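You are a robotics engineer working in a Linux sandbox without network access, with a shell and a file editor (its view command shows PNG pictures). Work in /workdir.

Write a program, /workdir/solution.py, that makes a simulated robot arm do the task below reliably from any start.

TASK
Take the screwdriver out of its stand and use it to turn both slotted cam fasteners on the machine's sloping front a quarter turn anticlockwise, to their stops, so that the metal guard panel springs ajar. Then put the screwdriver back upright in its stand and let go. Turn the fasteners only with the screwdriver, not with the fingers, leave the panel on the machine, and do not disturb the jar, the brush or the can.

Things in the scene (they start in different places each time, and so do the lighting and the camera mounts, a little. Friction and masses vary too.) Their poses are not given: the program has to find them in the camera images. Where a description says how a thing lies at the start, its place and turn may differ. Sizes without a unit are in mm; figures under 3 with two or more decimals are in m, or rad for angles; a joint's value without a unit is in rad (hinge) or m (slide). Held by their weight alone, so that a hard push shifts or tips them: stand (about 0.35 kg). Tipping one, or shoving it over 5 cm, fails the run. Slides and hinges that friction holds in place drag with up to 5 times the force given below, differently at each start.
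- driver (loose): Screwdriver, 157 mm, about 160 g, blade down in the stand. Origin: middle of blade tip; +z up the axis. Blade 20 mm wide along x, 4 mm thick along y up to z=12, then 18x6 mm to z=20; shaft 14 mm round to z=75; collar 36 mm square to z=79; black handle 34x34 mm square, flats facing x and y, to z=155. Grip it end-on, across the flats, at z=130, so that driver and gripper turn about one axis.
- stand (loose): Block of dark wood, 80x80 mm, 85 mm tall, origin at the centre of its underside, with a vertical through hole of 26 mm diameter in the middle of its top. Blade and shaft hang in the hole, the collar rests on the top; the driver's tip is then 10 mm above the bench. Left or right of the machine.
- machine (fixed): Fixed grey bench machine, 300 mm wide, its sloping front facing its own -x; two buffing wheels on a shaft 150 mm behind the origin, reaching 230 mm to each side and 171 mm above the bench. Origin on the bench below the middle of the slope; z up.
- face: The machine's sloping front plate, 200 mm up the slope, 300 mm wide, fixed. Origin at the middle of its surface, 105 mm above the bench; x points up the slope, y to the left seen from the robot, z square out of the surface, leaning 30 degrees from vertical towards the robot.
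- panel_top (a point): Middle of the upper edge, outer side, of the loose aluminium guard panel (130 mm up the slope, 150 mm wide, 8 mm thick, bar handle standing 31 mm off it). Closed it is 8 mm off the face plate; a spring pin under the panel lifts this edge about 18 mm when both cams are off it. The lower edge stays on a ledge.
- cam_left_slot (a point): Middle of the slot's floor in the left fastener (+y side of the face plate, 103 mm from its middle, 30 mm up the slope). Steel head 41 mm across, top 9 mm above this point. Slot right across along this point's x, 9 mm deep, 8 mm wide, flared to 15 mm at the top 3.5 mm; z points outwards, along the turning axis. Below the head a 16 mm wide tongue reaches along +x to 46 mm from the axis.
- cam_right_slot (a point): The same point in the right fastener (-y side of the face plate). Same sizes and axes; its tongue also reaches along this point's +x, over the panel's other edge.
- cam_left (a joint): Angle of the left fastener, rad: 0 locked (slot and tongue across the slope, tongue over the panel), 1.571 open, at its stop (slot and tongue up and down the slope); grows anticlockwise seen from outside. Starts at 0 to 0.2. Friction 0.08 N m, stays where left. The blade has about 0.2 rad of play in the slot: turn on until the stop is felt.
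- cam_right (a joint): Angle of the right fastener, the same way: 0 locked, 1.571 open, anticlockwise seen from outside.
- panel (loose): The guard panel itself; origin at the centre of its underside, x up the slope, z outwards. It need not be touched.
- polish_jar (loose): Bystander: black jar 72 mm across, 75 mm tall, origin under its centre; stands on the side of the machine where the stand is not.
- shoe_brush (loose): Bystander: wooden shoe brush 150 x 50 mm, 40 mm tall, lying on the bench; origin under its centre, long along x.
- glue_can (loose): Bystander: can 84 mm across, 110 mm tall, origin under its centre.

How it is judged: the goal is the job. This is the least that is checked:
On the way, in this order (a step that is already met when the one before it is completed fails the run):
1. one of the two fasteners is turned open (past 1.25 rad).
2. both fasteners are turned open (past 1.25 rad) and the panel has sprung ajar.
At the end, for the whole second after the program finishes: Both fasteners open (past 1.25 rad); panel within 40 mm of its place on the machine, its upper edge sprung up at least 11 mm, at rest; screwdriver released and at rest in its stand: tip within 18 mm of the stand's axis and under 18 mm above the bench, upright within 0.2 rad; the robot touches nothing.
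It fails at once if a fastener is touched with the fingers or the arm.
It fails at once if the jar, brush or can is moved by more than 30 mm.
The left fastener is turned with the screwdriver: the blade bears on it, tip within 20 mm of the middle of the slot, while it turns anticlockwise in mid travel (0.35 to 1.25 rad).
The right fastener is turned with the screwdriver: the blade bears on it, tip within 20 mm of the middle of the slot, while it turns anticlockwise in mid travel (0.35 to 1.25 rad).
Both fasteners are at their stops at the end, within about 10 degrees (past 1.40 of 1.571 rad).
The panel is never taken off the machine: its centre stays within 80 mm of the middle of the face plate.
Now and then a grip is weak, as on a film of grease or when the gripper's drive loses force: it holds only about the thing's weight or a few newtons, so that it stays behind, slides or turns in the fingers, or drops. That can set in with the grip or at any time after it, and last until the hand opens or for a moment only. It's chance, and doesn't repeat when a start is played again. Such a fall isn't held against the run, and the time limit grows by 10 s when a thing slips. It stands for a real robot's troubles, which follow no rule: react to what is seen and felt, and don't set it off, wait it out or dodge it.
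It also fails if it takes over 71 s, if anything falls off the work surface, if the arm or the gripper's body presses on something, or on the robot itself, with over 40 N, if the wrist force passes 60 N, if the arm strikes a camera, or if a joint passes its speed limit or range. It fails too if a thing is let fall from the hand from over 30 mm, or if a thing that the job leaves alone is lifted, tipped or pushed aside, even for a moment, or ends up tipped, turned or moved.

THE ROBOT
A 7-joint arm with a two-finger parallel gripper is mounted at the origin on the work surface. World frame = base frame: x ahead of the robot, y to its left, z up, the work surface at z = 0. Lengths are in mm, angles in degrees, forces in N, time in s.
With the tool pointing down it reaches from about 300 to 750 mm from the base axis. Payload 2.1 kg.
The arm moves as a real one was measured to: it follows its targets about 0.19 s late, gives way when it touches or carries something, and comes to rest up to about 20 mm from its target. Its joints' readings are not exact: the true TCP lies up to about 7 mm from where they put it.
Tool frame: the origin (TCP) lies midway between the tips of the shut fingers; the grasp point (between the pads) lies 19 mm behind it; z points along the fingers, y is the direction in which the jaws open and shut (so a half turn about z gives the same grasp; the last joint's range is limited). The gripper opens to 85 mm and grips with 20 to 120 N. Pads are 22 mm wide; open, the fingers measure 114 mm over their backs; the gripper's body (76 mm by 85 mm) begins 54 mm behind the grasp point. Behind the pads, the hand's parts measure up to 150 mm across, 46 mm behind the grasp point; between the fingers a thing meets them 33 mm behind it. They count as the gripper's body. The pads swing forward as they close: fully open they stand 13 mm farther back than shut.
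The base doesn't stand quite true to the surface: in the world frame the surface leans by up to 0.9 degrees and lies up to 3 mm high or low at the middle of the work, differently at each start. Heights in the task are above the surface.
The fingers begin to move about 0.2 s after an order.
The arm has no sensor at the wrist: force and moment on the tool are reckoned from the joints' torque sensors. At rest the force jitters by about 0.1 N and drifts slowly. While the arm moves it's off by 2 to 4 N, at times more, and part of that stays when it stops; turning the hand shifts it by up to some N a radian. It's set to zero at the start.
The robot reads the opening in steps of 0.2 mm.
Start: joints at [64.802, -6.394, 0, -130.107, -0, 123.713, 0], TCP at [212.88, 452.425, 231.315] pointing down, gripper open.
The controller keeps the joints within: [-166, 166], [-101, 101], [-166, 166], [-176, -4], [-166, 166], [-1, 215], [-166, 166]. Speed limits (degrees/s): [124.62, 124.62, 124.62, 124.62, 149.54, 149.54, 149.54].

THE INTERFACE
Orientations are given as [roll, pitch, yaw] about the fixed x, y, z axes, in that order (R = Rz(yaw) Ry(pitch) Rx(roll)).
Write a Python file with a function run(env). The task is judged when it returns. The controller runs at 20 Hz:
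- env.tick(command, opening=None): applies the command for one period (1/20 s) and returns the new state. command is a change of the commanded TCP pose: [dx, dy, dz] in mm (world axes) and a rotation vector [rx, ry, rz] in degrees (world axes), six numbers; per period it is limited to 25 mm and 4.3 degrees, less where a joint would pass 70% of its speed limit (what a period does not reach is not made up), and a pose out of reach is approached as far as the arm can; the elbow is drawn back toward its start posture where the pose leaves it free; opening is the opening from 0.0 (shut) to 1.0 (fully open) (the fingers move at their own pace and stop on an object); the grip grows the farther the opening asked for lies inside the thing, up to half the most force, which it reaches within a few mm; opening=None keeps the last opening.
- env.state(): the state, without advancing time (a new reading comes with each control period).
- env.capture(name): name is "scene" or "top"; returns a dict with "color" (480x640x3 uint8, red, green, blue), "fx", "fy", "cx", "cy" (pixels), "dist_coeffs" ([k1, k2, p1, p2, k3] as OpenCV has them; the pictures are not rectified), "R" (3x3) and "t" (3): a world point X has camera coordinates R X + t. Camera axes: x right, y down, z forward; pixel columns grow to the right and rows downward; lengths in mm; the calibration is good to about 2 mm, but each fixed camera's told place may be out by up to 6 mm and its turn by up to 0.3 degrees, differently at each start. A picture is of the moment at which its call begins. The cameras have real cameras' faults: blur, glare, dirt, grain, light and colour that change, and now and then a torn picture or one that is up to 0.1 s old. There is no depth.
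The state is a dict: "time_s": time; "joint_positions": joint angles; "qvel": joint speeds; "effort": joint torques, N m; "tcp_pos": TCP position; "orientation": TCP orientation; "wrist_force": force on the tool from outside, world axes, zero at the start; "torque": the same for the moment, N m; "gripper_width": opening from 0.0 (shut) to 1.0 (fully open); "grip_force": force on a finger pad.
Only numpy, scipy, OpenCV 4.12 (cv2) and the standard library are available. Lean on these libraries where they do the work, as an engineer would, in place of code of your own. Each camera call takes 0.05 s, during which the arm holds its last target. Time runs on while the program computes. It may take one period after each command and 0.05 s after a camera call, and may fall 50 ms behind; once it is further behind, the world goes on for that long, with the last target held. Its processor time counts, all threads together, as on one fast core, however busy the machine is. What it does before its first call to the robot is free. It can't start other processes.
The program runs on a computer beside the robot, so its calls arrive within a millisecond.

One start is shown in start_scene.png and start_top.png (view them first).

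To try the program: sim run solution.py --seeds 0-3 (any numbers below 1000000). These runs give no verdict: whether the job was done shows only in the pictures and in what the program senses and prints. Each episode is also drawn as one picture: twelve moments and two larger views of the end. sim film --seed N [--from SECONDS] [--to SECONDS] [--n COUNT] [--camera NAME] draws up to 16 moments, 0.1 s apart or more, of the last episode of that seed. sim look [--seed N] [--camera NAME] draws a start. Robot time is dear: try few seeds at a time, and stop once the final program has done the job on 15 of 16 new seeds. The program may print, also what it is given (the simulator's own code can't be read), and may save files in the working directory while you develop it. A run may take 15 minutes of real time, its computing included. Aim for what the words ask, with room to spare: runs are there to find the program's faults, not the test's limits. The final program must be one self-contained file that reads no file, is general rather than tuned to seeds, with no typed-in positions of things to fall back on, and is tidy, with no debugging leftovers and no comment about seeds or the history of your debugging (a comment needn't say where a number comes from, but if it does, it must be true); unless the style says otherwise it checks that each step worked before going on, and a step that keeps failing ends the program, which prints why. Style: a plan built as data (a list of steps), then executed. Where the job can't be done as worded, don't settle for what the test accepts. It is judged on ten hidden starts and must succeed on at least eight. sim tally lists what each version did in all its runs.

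View /workdir/start_scene.png

View /workdir/start_top.png

```bash
cd /workdir; ls -la; sim --help; nproc; python3 -c "import scipy, numpy, cv2; print(scipy.__version__, numpy.__version__, cv2.__version__)"; python3 -c "import matplotlib"
```

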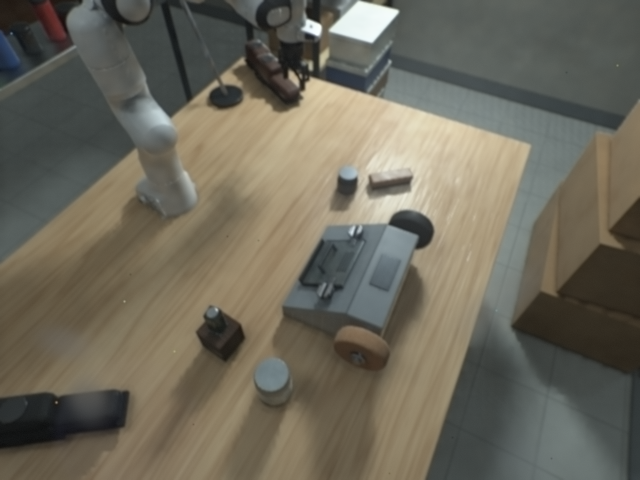

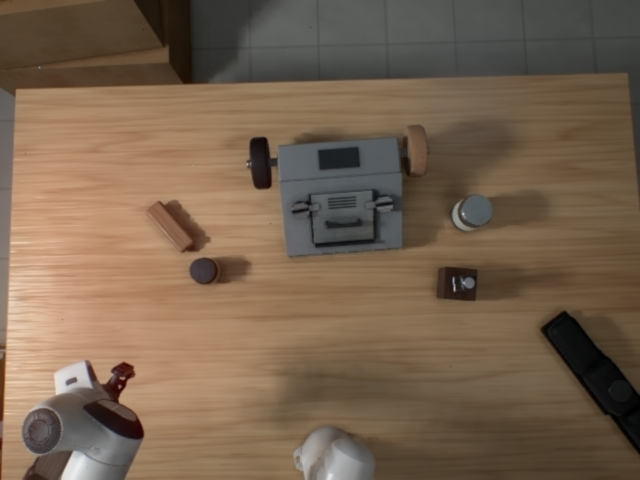

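```text
total 588
drwxr-xr-x  3 agent agent   4096 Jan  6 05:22 .
drwxr-xr-x 23 root  root    4096 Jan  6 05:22 ..
drwxr-xr-x  2 agent agent   4096 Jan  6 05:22 pics
-rw-r--r--  1 agent agent 308007 Jan  1  1970 start_scene.png
-rw-r--r--  1 agent agent 276319 Jan  1  1970 start_top.png
usage: sim [-h] {run,look,film,tally} ...

positional arguments:
  {run,look,film,tally}

options:
  -h, --help            show this help message and exit
4
1.16.1 2.3.5 4.12.0
Traceback (most recent call last):
  File "<string>", line 1, in <module>
    import matplotlib
ModuleNotFoundError: No module named 'matplotlib'
```

```bash
cd /workdir; sim run --help; sim look --help; sim film --help; sim tally; ls pics
python3 -c "
import cv2
for n,b in (('top',(230,110,510,320)),('scene',(180,190,460,400))):
    i=cv2.imread(f'start_{n}.png')[b[1]:b[3],b[0]:b[2]]
    cv2.imwrite(f'z_{n}.png',cv2.resize(i,None,fx=4,fy=4,interpolation=cv2.INTER_CUBIC))
"
```

View /workdir/z_top.png

View /workdir/z_scene.png

```text
usage: sim run [-h] [--seeds SEEDS] [--film] program

positional arguments:
  program

options:
  -h, --help     show this help message and exit
  --seeds SEEDS
  --film
usage: sim look [-h] [--seed SEED] [--camera CAMERA]

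options:
  -h, --help       show this help message and exit
  --seed SEED
  --camera CAMERA
usage: sim film [-h] [--seed SEED] [--from START] [--to STOP] [--n N]
                [--camera CAMERA]

options:
  -h, --help       show this help message and exit
  --seed SEED
  --from START
  --to STOP
  --n N
  --camera CAMERA
no runs yet
```

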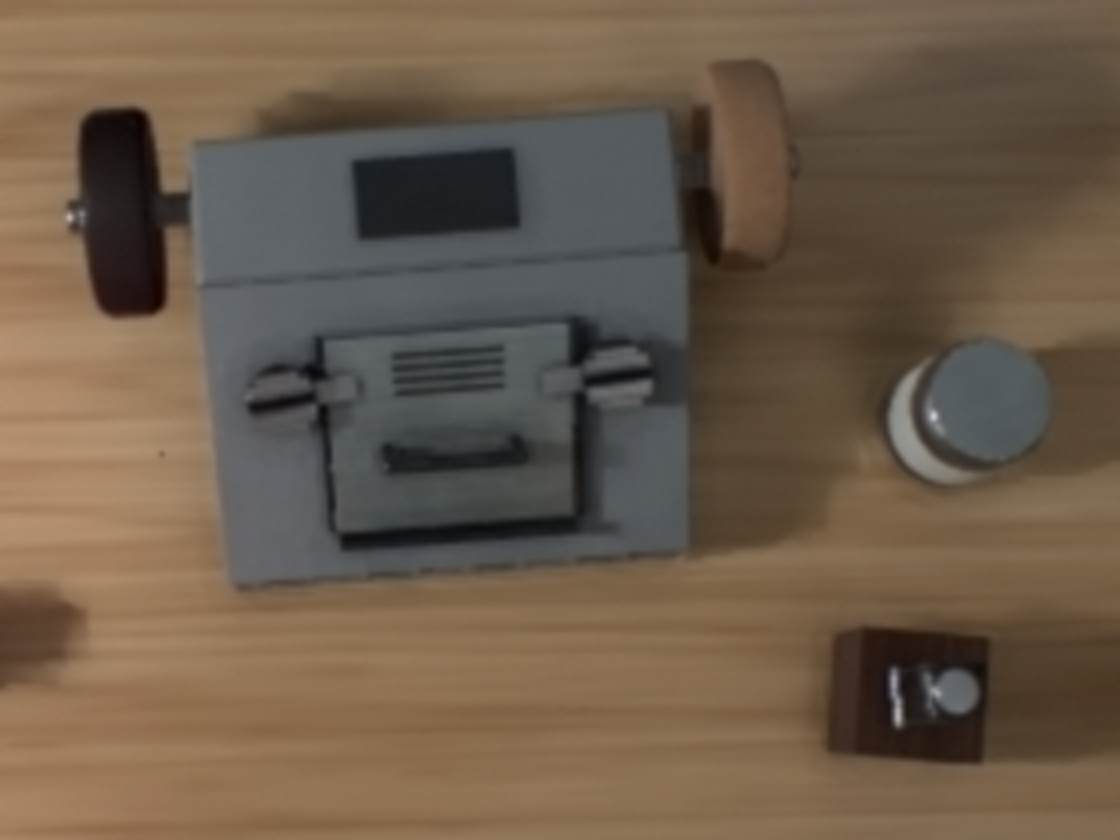

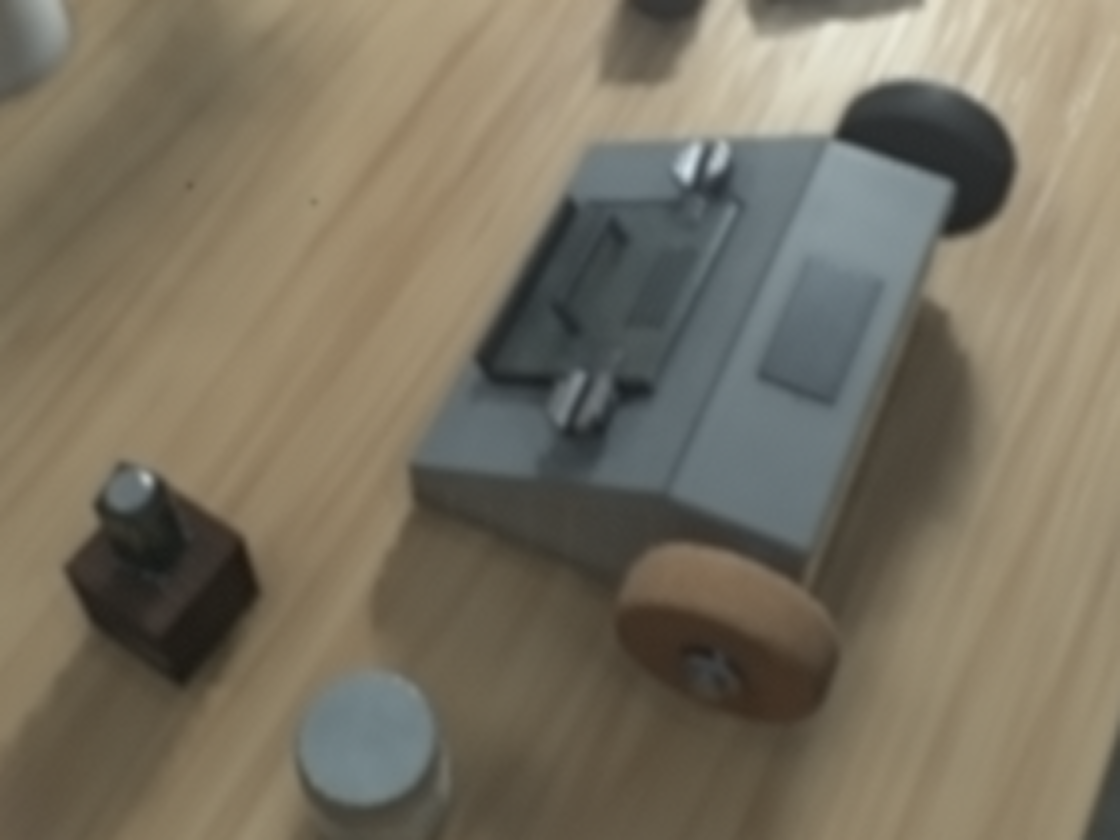

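```bash
cd /workdir; mkdir -p data; cat > cap.py <<'E'
import numpy as np, pickle, time, os
def run(env):
    d={'state':env.state()}
    for n in ('top','scene'):
        d[n]=[env.capture(n) for _ in range(5)]
    k=len(os.listdir('/workdir/data'))
    tag='%08d'%(abs(d['top'][0]['t'][0])*1e5)
    pickle.dump(d,open(f'/workdir/data/cap_{tag}.pkl','wb'))
    print(tag,d['state'])
    for n in ('top','scene'):
        c=d[n][0]; print(n,{k:v for k,v in c.items() if k!='color'}, -np.array(c['R']).T@np.array(c['t']))
E
time sim run cap.py --seeds 0-11; ls data pics
```

```text
seed 0: ran (1.8 s)
  peaks (forces smoothed over 0.04 s; joint_speed as a share of its limit): {'wrist_N': 0.03, 'joint_speed': 0.0}
  printed:
    00038152 {'time_s': 0.0, 'joint_positions': array([ 6.48005656e+01, -6.05569283e+00,  1.85898673e-03, -1.30074018e+02,
           -1.68994175e-04,  1.23714638e+02,  1.82388358e-03]), 'qvel': array([-0.03641673, -0.01432036, -0.03664152, -0.0030365 ,  0.01472016,
            0.05307755,  0.01031791]), 'effort': array([-1.56959099e-01, -2.71429452e+01, -2.03189244e-01,  2.28095751e+01,
            5.68087491e-01,  2.59141076e+00,  1.45916720e-02]), 'tcp_pos': array([212.72356325, 452.10791263, 228.62648111]), 'orientation': array([179.99965414,   0.30368679,  64.80068304]), 'wrist_force': array([0., 0., 0.]), 'torque': array([-0.00192328, -0.00124405, -0.00289292]), 'grip_force': 0.0, 'gripper_width': 1.0012997658079625}
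    top {'fx': 537.64, 'fy': 537.64, 'cx': 319.5, 'cy': 239.5, 'dist_coeffs': array([0., 0., 0., 0., 0.]), 'R': array([[-0.00734225, -0.99995004, -0.006783  ],
           [-0.99423799,  0.00802541, -0.10689436],
           [ 0.10694346,  0.00595907, -0.99424725]]), 't': array([-3.81522511e-01,  5.53211442e+02,  1.35270009e+03])} [ 405.35860679  -12.88209222 1404.05093544]
    scene {'fx': 426.58666666666664, 'fy': 426.58666666666664, 'cx': 319.5, 'cy': 239.5, 'dist_coeffs': array([-0.05,  0.06,  0.  ,  0.  ,  0.  ]), 'R': array([[ 0.89325897,  0.4495321 ,  0.00305114],
           [ 0.36308522, -0.71744643, -0.59450798],
           [-0.26506139,  0.53215741, -0.80408392]]), 't': array([-479.10428893, -123.45312732, 1422.14897427])} [ 849.7449953  -630.00536496 1071.59506456]
seed 1: ran (1.8 s)
  peaks (forces smoothed over 0.04 s; joint_speed as a share of its limit): {'wrist_N': 0.04, 'joint_speed': 0.0}
  printed:
    02041727 {'time_s': 0.0, 'joint_positions': array([ 6.48017418e+01, -6.05248884e+00,  2.20700219e-04, -1.30074991e+02,
            1.16009151e-04,  1.23718050e+02, -4.90413495e-04]), 'qvel': array([-0.02761828, -0.01746564,  0.03764117,  0.00160619,  0.00688047,
            0.02764062,  0.02879032]), 'effort': array([-3.51752324e-01, -2.67483757e+01, -3.91671130e-01,  2.30045347e+01,
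            6.27381905e-01,  2.64449231e+00,  1.45714342e-02]), 'tcp_pos': array([212.72756749, 452.11003881, 228.59603195]), 'orientation': array([-179.99992451,    0.30445219,   64.80238713]), 'wrist_force': array([0., 0., 0.]), 'torque': array([ 0.00285476, -0.00653157,  0.00193243]), 'grip_force': 0.0, 'gripper_width': 1.0012997658079625}
    top {'fx': 537.64, 'fy': 537.64, 'cx': 319.5, 'cy': 239.5, 'dist_coeffs': array([0., 0., 0., 0., 0.]), 'R': array([[-2.04309942e-02, -9.99790382e-01, -1.32917264e-03],
           [-9.94578863e-01,  2.04600360e-02, -1.01952302e-01],
           [ 1.01958126e-01, -7.61019896e-04, -9.94788400e-01]]), 't': array([  20.41727991,  547.15310712, 1376.15886846])} [ 404.29348073   10.26551207 1424.79753645]
    scene {'fx': 426.58666666666664, 'fy': 426.58666666666664, 'cx': 319.5, 'cy': 239.5, 'dist_coeffs': array([-0.05,  0.06,  0.  ,  0.  ,  0.  ]), 'R': array([[ 0.89684692,  0.44228681, -0.00692648],
           [ 0.34310997, -0.70545336, -0.62017022],
           [-0.27917942,  0.55382121, -0.78443669]]), 't': array([-484.30938041, -110.00694526, 1409.21965273])} [ 865.52098357 -643.85684944 1033.86600584]
seed 2: ran (1.8 s)
  peaks (forces smoothed over 0.04 s; joint_speed as a share of its limit): {'wrist_N': 0.04, 'joint_speed': 0.0}
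  printed:
    01272902 {'time_s': 0.0, 'joint_positions': array([ 6.48033093e+01, -6.05505961e+00,  9.76084858e-04, -1.30074178e+02,
           -1.09563429e-03,  1.23718669e+02,  2.94966130e-04]), 'qvel': array([ 0.01991733, -0.01706252,  0.0082873 , -0.11745559, -0.01540685,
           -0.02459663,  0.01294489]), 'effort': array([ -0.10826783, -27.21352472,  -0.2125877 ,  22.78031756,
             0.58420788,   2.5887844 ,  -0.05283892]), 'tcp_pos': array([212.71879842, 452.12939879, 228.62578617]), 'orientation': array([179.99898736,   0.30044889,  64.80459266]), 'wrist_force': array([0., 0., 0.]), 'torque': array([ 0.00071896,  0.00375087, -0.00204287]), 'grip_force': 0.0, 'gripper_width': 1.0012997658079625}
    top {'fx': 537.64, 'fy': 537.64, 'cx': 319.5, 'cy': 239.5, 'dist_coeffs': array([0., 0., 0., 0., 0.]), 'R': array([[ 0.01207929, -0.99984182,  0.01305453],
           [-0.99344202, -0.0134844 , -0.11353908],
           [ 0.11369715, -0.01159745, -0.99344776]]), 't': array([ -12.72902311,  553.92316088, 1375.14830547])} [ 394.09385792   10.69052654 1429.19610341]
    scene {'fx': 426.58666666666664, 'fy': 426.58666666666664, 'cx': 319.5, 'cy': 239.5, 'dist_coeffs': array([-0.05,  0.06,  0.  ,  0.  ,  0.  ]), 'R': array([[ 0.89375658,  0.44845509, -0.00933837],
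           [ 0.35694447, -0.72367843, -0.5906608 ],
           [-0.27164282,  0.5245737 , -0.80686592]]), 't': array([-483.5523047 , -138.92094591, 1412.19598016])} [ 865.37801065 -624.4834756  1052.88206099]
seed 3: ran (1.8 s)
  peaks (forces smoothed over 0.04 s; joint_speed as a share of its limit): {'wrist_N': 0.05, 'joint_speed': 0.0}
  printed:
    00913293 {'time_s': 0.0, 'joint_positions': array([ 6.48021785e+01, -6.05521231e+00, -9.67418412e-04, -1.30074325e+02,
            1.74701288e-03,  1.23717114e+02,  6.67318748e-04]), 'qvel': array([-0.00311451,  0.04429211, -0.02386315,  0.00518462,  0.01026183,
           -0.02769981,  0.01688858]), 'effort': array([ 3.16653369e-01, -2.71785051e+01,  2.15216843e-01,  2.27254482e+01,
            5.85301324e-01,  2.62471462e+00,  2.51175626e-02]), 'tcp_pos': array([212.7307615 , 452.1144358 , 228.62360888]), 'orientation': array([-179.99845343,    0.30199917,   64.79957988]), 'wrist_force': array([0., 0., 0.]), 'torque': array([-0.00189997, -0.0026413 , -0.00403901]), 'grip_force': 0.0, 'gripper_width': 1.0012997658079625}
    top {'fx': 537.64, 'fy': 537.64, 'cx': 319.5, 'cy': 239.5, 'dist_coeffs': array([0., 0., 0., 0., 0.]), 'R': array([[ 0.02347779, -0.99966965, -0.01045888],
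           [-0.99473954, -0.02231602, -0.09997625],
           [ 0.09970982,  0.01275108, -0.99493485]]), 't': array([   9.13293439,  531.12912395, 1378.14063611])} [ 390.70655905    3.40982624 1424.35596938]
    scene {'fx': 426.58666666666664, 'fy': 426.58666666666664, 'cx': 319.5, 'cy': 239.5, 'dist_coeffs': array([-0.05,  0.06,  0.  ,  0.  ,  0.  ]), 'R': array([[ 0.88979959,  0.45619323,  0.01201817],
           [ 0.3756503 , -0.71723993, -0.58690181],
           [-0.25912072,  0.52673962, -0.80956891]]), 't': array([-481.39361448, -152.79053018, 1414.21597503])} [ 852.19231363 -634.90254248 1061.01772103]
seed 4: ran (1.8 s)
  peaks (forces smoothed over 0.04 s; joint_speed as a share of its limit): {'wrist_N': 0.03, 'joint_speed': 0.0}
  printed:
    01257073 {'time_s': 0.0, 'joint_positions': array([ 6.48019934e+01, -6.05242897e+00,  6.45012334e-04, -1.30073140e+02,
            3.68137654e-04,  1.23717361e+02, -1.89268440e-03]), 'qvel': array([-0.00861801, -0.04050281, -0.01416454,  0.0054575 ,  0.02931427,
           -0.01896797, -0.00305742]), 'effort': array([ -0.23222372, -26.85402734,  -0.35840465,  22.9432061 ,
             0.5600311 ,   2.70677081,  -0.06701458]), 'tcp_pos': array([212.72598422, 452.12218503, 228.60903624]), 'orientation': array([-179.99975286,    0.30335051,   64.80432279]), 'wrist_force': array([0., 0., 0.]), 'torque': array([ 0.00750212, -0.00538834,  0.00805642]), 'grip_force': 0.0, 'gripper_width': 1.0012997658079625}
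    top {'fx': 537.64, 'fy': 537.64, 'cx': 319.5, 'cy': 239.5, 'dist_coeffs': array([0., 0., 0., 0., 0.]), 'R': array([[ 0.01313748, -0.9998403 , -0.01211497],
           [-0.99381924, -0.01172078, -0.11038997],
           [ 0.11023034,  0.01349034, -0.99381451]]), 't': array([  12.57073485,  556.93641297, 1375.37244258])} [4.01721201e+02 5.42215591e-01 1.42849758e+03]
    scene {'fx': 426.58666666666664, 'fy': 426.58666666666664, 'cx': 319.5, 'cy': 239.5, 'dist_coeffs': array([-0.05,  0.06,  0.  ,  0.  ,  0.  ]), 'R': array([[ 0.88219088,  0.47046679, -0.02000638],
           [ 0.36403015, -0.70832526, -0.60477878],
           [-0.29869935,  0.5262474 , -0.79614218]]), 't': array([-466.32515014, -102.02645526, 1424.50100092])} [ 874.02602864 -602.51736267 1063.0724217 ]
seed 5: ran (1.8 s)
  peaks (forces smoothed over 0.04 s; joint_speed as a share of its limit): {'wrist_N': 0.03, 'joint_speed': 0.0}
  printed:
    00600986 {'time_s': 0.0, 'joint_positions': array([ 6.48022439e+01, -6.05644857e+00,  3.37116494e-04, -1.30076121e+02,
            6.49356667e-04,  1.23715545e+02, -2.23620998e-03]), 'qvel': array([-0.01776718, -0.01644364,  0.01126569,  0.01083582,  0.02721046,
           -0.04215689, -0.02604967]), 'effort': array([ -0.15629216, -27.3028593 ,  -0.25113386,  22.6851363 ,
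             0.5419812 ,   2.5712791 ,   0.03995971]), 'tcp_pos': array([212.71541641, 452.10084915, 228.61789119]), 'orientation': array([-179.99948548,    0.3041268 ,   64.80445473]), 'wrist_force': array([0., 0., 0.]), 'torque': array([-0.00063402,  0.00169706,  0.0027204 ]), 'grip_force': 0.0, 'gripper_width': 1.0012997658079625}
    top {'fx': 537.64, 'fy': 537.64, 'cx': 319.5, 'cy': 239.5, 'dist_coeffs': array([0., 0., 0., 0., 0.]), 'R': array([[-0.01609919, -0.99986878,  0.00179962],
           [-0.99464737,  0.01583134, -0.10210765],
           [ 0.10206576, -0.00343384, -0.99477173]]), 't': array([   6.00986211,  540.78393919, 1364.07447183])} [ 398.76078438    2.13174836 1412.15007861]
    scene {'fx': 426.58666666666664, 'fy': 426.58666666666664, 'cx': 319.5, 'cy': 239.5, 'dist_coeffs': array([-0.05,  0.06,  0.  ,  0.  ,  0.  ]), 'R': array([[ 0.89492582,  0.44593348,  0.01584663],
           [ 0.3634864 , -0.70794747, -0.6055477 ],
           [-0.25881541,  0.5476803 , -0.79565122]]), 't': array([-494.12517164, -132.42070966, 1413.56902333])} [ 856.1919525  -647.5838617  1052.35108013]
seed 6: ran (1.8 s)
  peaks (forces smoothed over 0.04 s; joint_speed as a share of its limit): {'wrist_N': 0.04, 'joint_speed': 0.0}
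  printed:
    01145972 {'time_s': 0.0, 'joint_positions': array([ 6.48004750e+01, -6.05451169e+00,  2.94345755e-04, -1.30074641e+02,
           -1.54118701e-03,  1.23718660e+02, -2.09345375e-04]), 'qvel': array([ 0.00670603, -0.00369148, -0.01136448,  0.01159109,  0.00809531,
           -0.02843129, -0.02453048]), 'effort': array([ -0.27858215, -26.84647031,  -0.41145336,  22.90717882,
             0.51902298,   2.64846212,  -0.02892553]), 'tcp_pos': array([212.7457769 , 452.11173247, 228.61734568]), 'orientation': array([179.99869264,   0.30146931,  64.80183244]), 'wrist_force': array([0., 0., 0.]), 'torque': array([0.00330051, 0.00120109, 0.0015308 ]), 'grip_force': 0.0, 'gripper_width': 1.0012997658079625}
    top {'fx': 537.64, 'fy': 537.64, 'cx': 319.5, 'cy': 239.5, 'dist_coeffs': array([0., 0., 0., 0., 0.]), 'R': array([[ 0.0104669 , -0.99994372, -0.00173333],
           [-0.99655056, -0.01028864, -0.08234763],
           [ 0.08232516,  0.00258927, -0.99660216]]), 't': array([ -11.45972998,  555.60685301, 1377.68892324])} [ 440.39179939   -9.30985843 1418.7408006 ]
    scene {'fx': 426.58666666666664, 'fy': 426.58666666666664, 'cx': 319.5, 'cy': 239.5, 'dist_coeffs': array([-0.05,  0.06,  0.  ,  0.  ,  0.  ]), 'R': array([[ 0.89585904,  0.44431895, -0.00415395],
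           [ 0.3510171 , -0.7134091 , -0.60649357],
           [-0.27244005,  0.54187464, -0.79507754]]), 't': array([-488.00786249, -107.58361682, 1423.62760109])} [ 862.80311777 -631.34767876 1064.61840277]
seed 7: ran (1.8 s)
  peaks (forces smoothed over 0.04 s; joint_speed as a share of its limit): {'wrist_N': 0.03, 'joint_speed': 0.0}
  printed:
    00540285 {'time_s': 0.0, 'joint_positions': array([ 6.48008847e+01, -6.05557493e+00,  5.08971257e-05, -1.30076621e+02,
            4.39641970e-04,  1.23715910e+02, -2.78384060e-04]), 'qvel': array([-0.0026081 ,  0.01825533,  0.03509492, -0.00933077,  0.01953258,
           -0.01391791, -0.01055298]), 'effort': array([ 1.09033232e-01, -2.73406106e+01, -1.54347886e-01,  2.28174751e+01,
            5.48983898e-01,  2.51004809e+00,  1.85832472e-02]), 'tcp_pos': array([212.72744239, 452.09128257, 228.60688603]), 'orientation': array([-179.99963949,    0.30513629,   64.80096963]), 'wrist_force': array([0., 0., 0.]), 'torque': array([-0.00402885,  0.00269806,  0.00730921]), 'grip_force': 0.0, 'gripper_width': 1.0012997658079625}
    top {'fx': 537.64, 'fy': 537.64, 'cx': 319.5, 'cy': 239.5, 'dist_coeffs': array([0., 0., 0., 0., 0.]), 'R': array([[ 0.02893467, -0.99930319, -0.02357779],
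           [-0.99156676, -0.02571372, -0.12702037],
           [ 0.12632559,  0.02705424, -0.99161984]]), 't': array([   5.40285036,  550.80924417, 1347.25496029])} [ 375.8150293   -16.88652399 1406.05613378]
    scene {'fx': 426.58666666666664, 'fy': 426.58666666666664, 'cx': 319.5, 'cy': 239.5, 'dist_coeffs': array([-0.05,  0.06,  0.  ,  0.  ,  0.  ]), 'R': array([[ 0.91358875,  0.40656101, -0.00798326],
           [ 0.31878592, -0.72826017, -0.60664047],
           [-0.25245025,  0.55167496, -0.79493623]]), 't': array([-490.26694528, -112.67500495, 1389.14397075])} [ 834.51131614 -649.08923948 1032.01372485]
seed 8: ran (1.8 s)
  peaks (forces smoothed over 0.04 s; joint_speed as a share of its limit): {'wrist_N': 0.04, 'joint_speed': 0.0}
  printed:
    02873736 {'time_s': 0.0, 'joint_positions': array([ 6.48018156e+01, -6.05366094e+00, -1.79340764e-03, -1.30073334e+02,
            1.17473365e-03,  1.23719080e+02,  8.54166328e-04]), 'qvel': array([ 0.00039798,  0.00145193,  0.00770041,  0.01636617,  0.00960206,
           -0.0562951 , -0.02485908]), 'effort': array([ -0.05457933, -26.93022763,  -0.26838508,  22.84356594,
             0.60135827,   2.62466333,  -0.03891536]), 'tcp_pos': array([212.74767898, 452.12217772, 228.62085261]), 'orientation': array([-179.99884166,    0.30059252,   64.79852684]), 'wrist_force': array([0., 0., 0.]), 'torque': array([-0.00082525,  0.00443869, -0.00472065]), 'grip_force': 0.0, 'gripper_width': 1.0012997658079625}
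    top {'fx': 537.64, 'fy': 537.64, 'cx': 319.5, 'cy': 239.5, 'dist_coeffs': array([0., 0., 0., 0., 0.]), 'R': array([[ 0.02377037, -0.99936037,  0.02671729],
           [-0.99593888, -0.02599344, -0.08619794],
           [ 0.08683728, -0.02455983, -0.99591973]]), 't': array([ -28.73736577,  546.49328436, 1377.62574478])} [ 425.32773949   19.32050901 1419.87903382]
    scene {'fx': 426.58666666666664, 'fy': 426.58666666666664, 'cx': 319.5, 'cy': 239.5, 'dist_coeffs': array([-0.05,  0.06,  0.  ,  0.  ,  0.  ]), 'R': array([[ 0.87322724,  0.48714986, -0.01261733],
           [ 0.37907728, -0.69531936, -0.61059921],
           [-0.3062264 ,  0.52840892, -0.79183925]]), 't': array([-458.73784253, -136.62317098, 1418.78640178])} [ 886.84296541 -621.22205576 1034.2407191 ]
seed 9: ran (1.8 s)
  peaks (forces smoothed over 0.04 s; joint_speed as a share of its limit): {'wrist_N': 0.04, 'joint_speed': 0.0}
  printed:
    01765308 {'time_s': 0.0, 'joint_positions': array([ 6.48032084e+01, -6.05360862e+00,  2.15789329e-03, -1.30071795e+02,
           -1.49412675e-03,  1.23718321e+02,  2.31009148e-04]), 'qvel': array([-0.01009688, -0.0046822 ,  0.01503844, -0.03367208, -0.01498486,
           -0.01038908,  0.01037897]), 'effort': array([ -0.28643274, -26.78469088,  -0.25726305,  22.97370808,
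             0.54567351,   2.59045868,  -0.07358992]), 'tcp_pos': array([212.71739973, 452.14488766, 228.63136064]), 'orientation': array([179.99853278,   0.29986552,  64.80595144]), 'wrist_force': array([0., 0., 0.]), 'torque': array([ 0.00156914,  0.00463864, -0.00026993]), 'grip_force': 0.0, 'gripper_width': 1.0012997658079625}
    top {'fx': 537.64, 'fy': 537.64, 'cx': 319.5, 'cy': 239.5, 'dist_coeffs': array([0., 0., 0., 0., 0.]), 'R': array([[-0.02701392, -0.99961129,  0.00689346],
           [-0.99406525,  0.02613582, -0.10559926],
           [ 0.10537805, -0.0097052 , -0.99438487]]), 't': array([  17.65308738,  560.14742956, 1376.45738978])} [ 412.2515799   16.3651033 1427.7578711]
    scene {'fx': 426.58666666666664, 'fy': 426.58666666666664, 'cx': 319.5, 'cy': 239.5, 'dist_coeffs': array([-0.05,  0.06,  0.  ,  0.  ,  0.  ]), 'R': array([[ 0.89843384,  0.43905383, -0.00695533],
           [ 0.34542263, -0.7164389 , -0.60613406],
           [-0.27110855,  0.54216882, -0.79533208]]), 't': array([-505.0406558 , -101.3735296 , 1397.19379095])} [ 867.55350904 -608.4028194  1046.27437333]
seed 10: ran (1.8 s)
  peaks (forces smoothed over 0.04 s; joint_speed as a share of its limit): {'wrist_N': 0.02, 'joint_speed': 0.0}
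  printed:
    01883921 {'time_s': 0.0, 'joint_positions': array([ 6.48017058e+01, -6.05236994e+00,  3.25005658e-04, -1.30073314e+02,
            7.25441664e-04,  1.23716230e+02, -1.02687469e-03]), 'qvel': array([ 0.02115723, -0.0101825 ,  0.01019214,  0.00337192, -0.01017234,
           -0.00344909, -0.01116785]), 'effort': array([ -0.30011895, -26.90147685,  -0.45602272,  22.80824355,
             0.61470857,   2.63558958,  -0.07359467]), 'tcp_pos': array([212.72670949, 452.11416227, 228.60544194]), 'orientation': array([-179.99942753,    0.30471459,   64.80265299]), 'wrist_force': array([0., 0., 0.]), 'torque': array([ 0.00459461, -0.00467501,  0.00374536]), 'grip_force': 0.0, 'gripper_width': 1.0012997658079625}
    top {'fx': 537.64, 'fy': 537.64, 'cx': 319.5, 'cy': 239.5, 'dist_coeffs': array([0., 0., 0., 0., 0.]), 'R': array([[ 2.61169255e-02, -9.99658744e-01,  5.48617232e-04],
           [-9.97701218e-01, -2.61001049e-02, -6.25385091e-02],
           [ 6.25314864e-02,  1.08595750e-03, -9.98042401e-01]]), 't': array([ -18.83921172,  527.49261882, 1403.95166944])} [ 438.98086552   -6.58980189 1434.20223231]
    scene {'fx': 426.58666666666664, 'fy': 426.58666666666664, 'cx': 319.5, 'cy': 239.5, 'dist_coeffs': array([-0.05,  0.06,  0.  ,  0.  ,  0.  ]), 'R': array([[ 0.90704765,  0.42101933, -0.00269858],
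           [ 0.33670443, -0.72921722, -0.59571166],
           [-0.25277397,  0.53943024, -0.80319384]]), 't': array([-518.70922896, -116.98398432, 1399.88513863])} [ 863.73754064 -622.06049518 1053.29061487]
seed 11: ran (1.8 s)
  peaks (forces smoothed over 0.04 s; joint_speed as a share of its limit): {'wrist_N': 0.03, 'joint_speed': 0.0}
  printed:
    02139452 {'time_s': 0.0, 'joint_positions': array([ 6.48031371e+01, -6.05354304e+00, -1.31171761e-03, -1.30077094e+02,
            7.41975095e-04,  1.23718894e+02, -1.59820008e-04]), 'qvel': array([-0.0369868 , -0.03631099, -0.04293392, -0.03915691, -0.01714688,
            0.01048249, -0.0308673 ]), 'effort': array([ 2.46190817e-01, -2.68843119e+01, -3.34768382e-02,  2.29358757e+01,
            5.06729342e-01,  2.54164651e+00, -1.33913054e-02]), 'tcp_pos': array([212.72239557, 452.10183723, 228.58995103]), 'orientation': array([-179.99924585,    0.30465631,   64.80158137]), 'wrist_force': array([0., 0., 0.]), 'torque': array([ 0.00091097, -0.00683731, -0.00466534]), 'grip_force': 0.0, 'gripper_width': 1.0012997658079625}
    top {'fx': 537.64, 'fy': 537.64, 'cx': 319.5, 'cy': 239.5, 'dist_coeffs': array([0., 0., 0., 0., 0.]), 'R': array([[-0.00594487, -0.99995386, -0.00754565],
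           [-0.99344897,  0.00676701, -0.11407612],
           [ 0.11412192,  0.00681805, -0.99344336]]), 't': array([  21.39452532,  546.59788544, 1376.04117878])} [ 386.10783532    8.31278719 1429.53416778]
    scene {'fx': 426.58666666666664, 'fy': 426.58666666666664, 'cx': 319.5, 'cy': 239.5, 'dist_coeffs': array([-0.05,  0.06,  0.  ,  0.  ,  0.  ]), 'R': array([[ 0.88310676,  0.46917047,  0.00123115],
           [ 0.38287263, -0.71914909, -0.57985613],
           [-0.271166  ,  0.51254625, -0.81471796]]), 't': array([-460.14027317, -136.45587573, 1399.20049562])} [ 838.01380146 -599.40285183 1061.39549356]
12 run
data:
cap_00038152.pkl
cap_00540285.pkl
cap_00600986.pkl
cap_00913293.pkl
cap_01145972.pkl
cap_01257073.pkl
cap_01272902.pkl
cap_01765308.pkl
cap_01883921.pkl
cap_02041727.pkl
cap_02139452.pkl
cap_02873736.pkl

pics:

real	0m24.926s
user	0m0.026s
sys	0m0.004s
```

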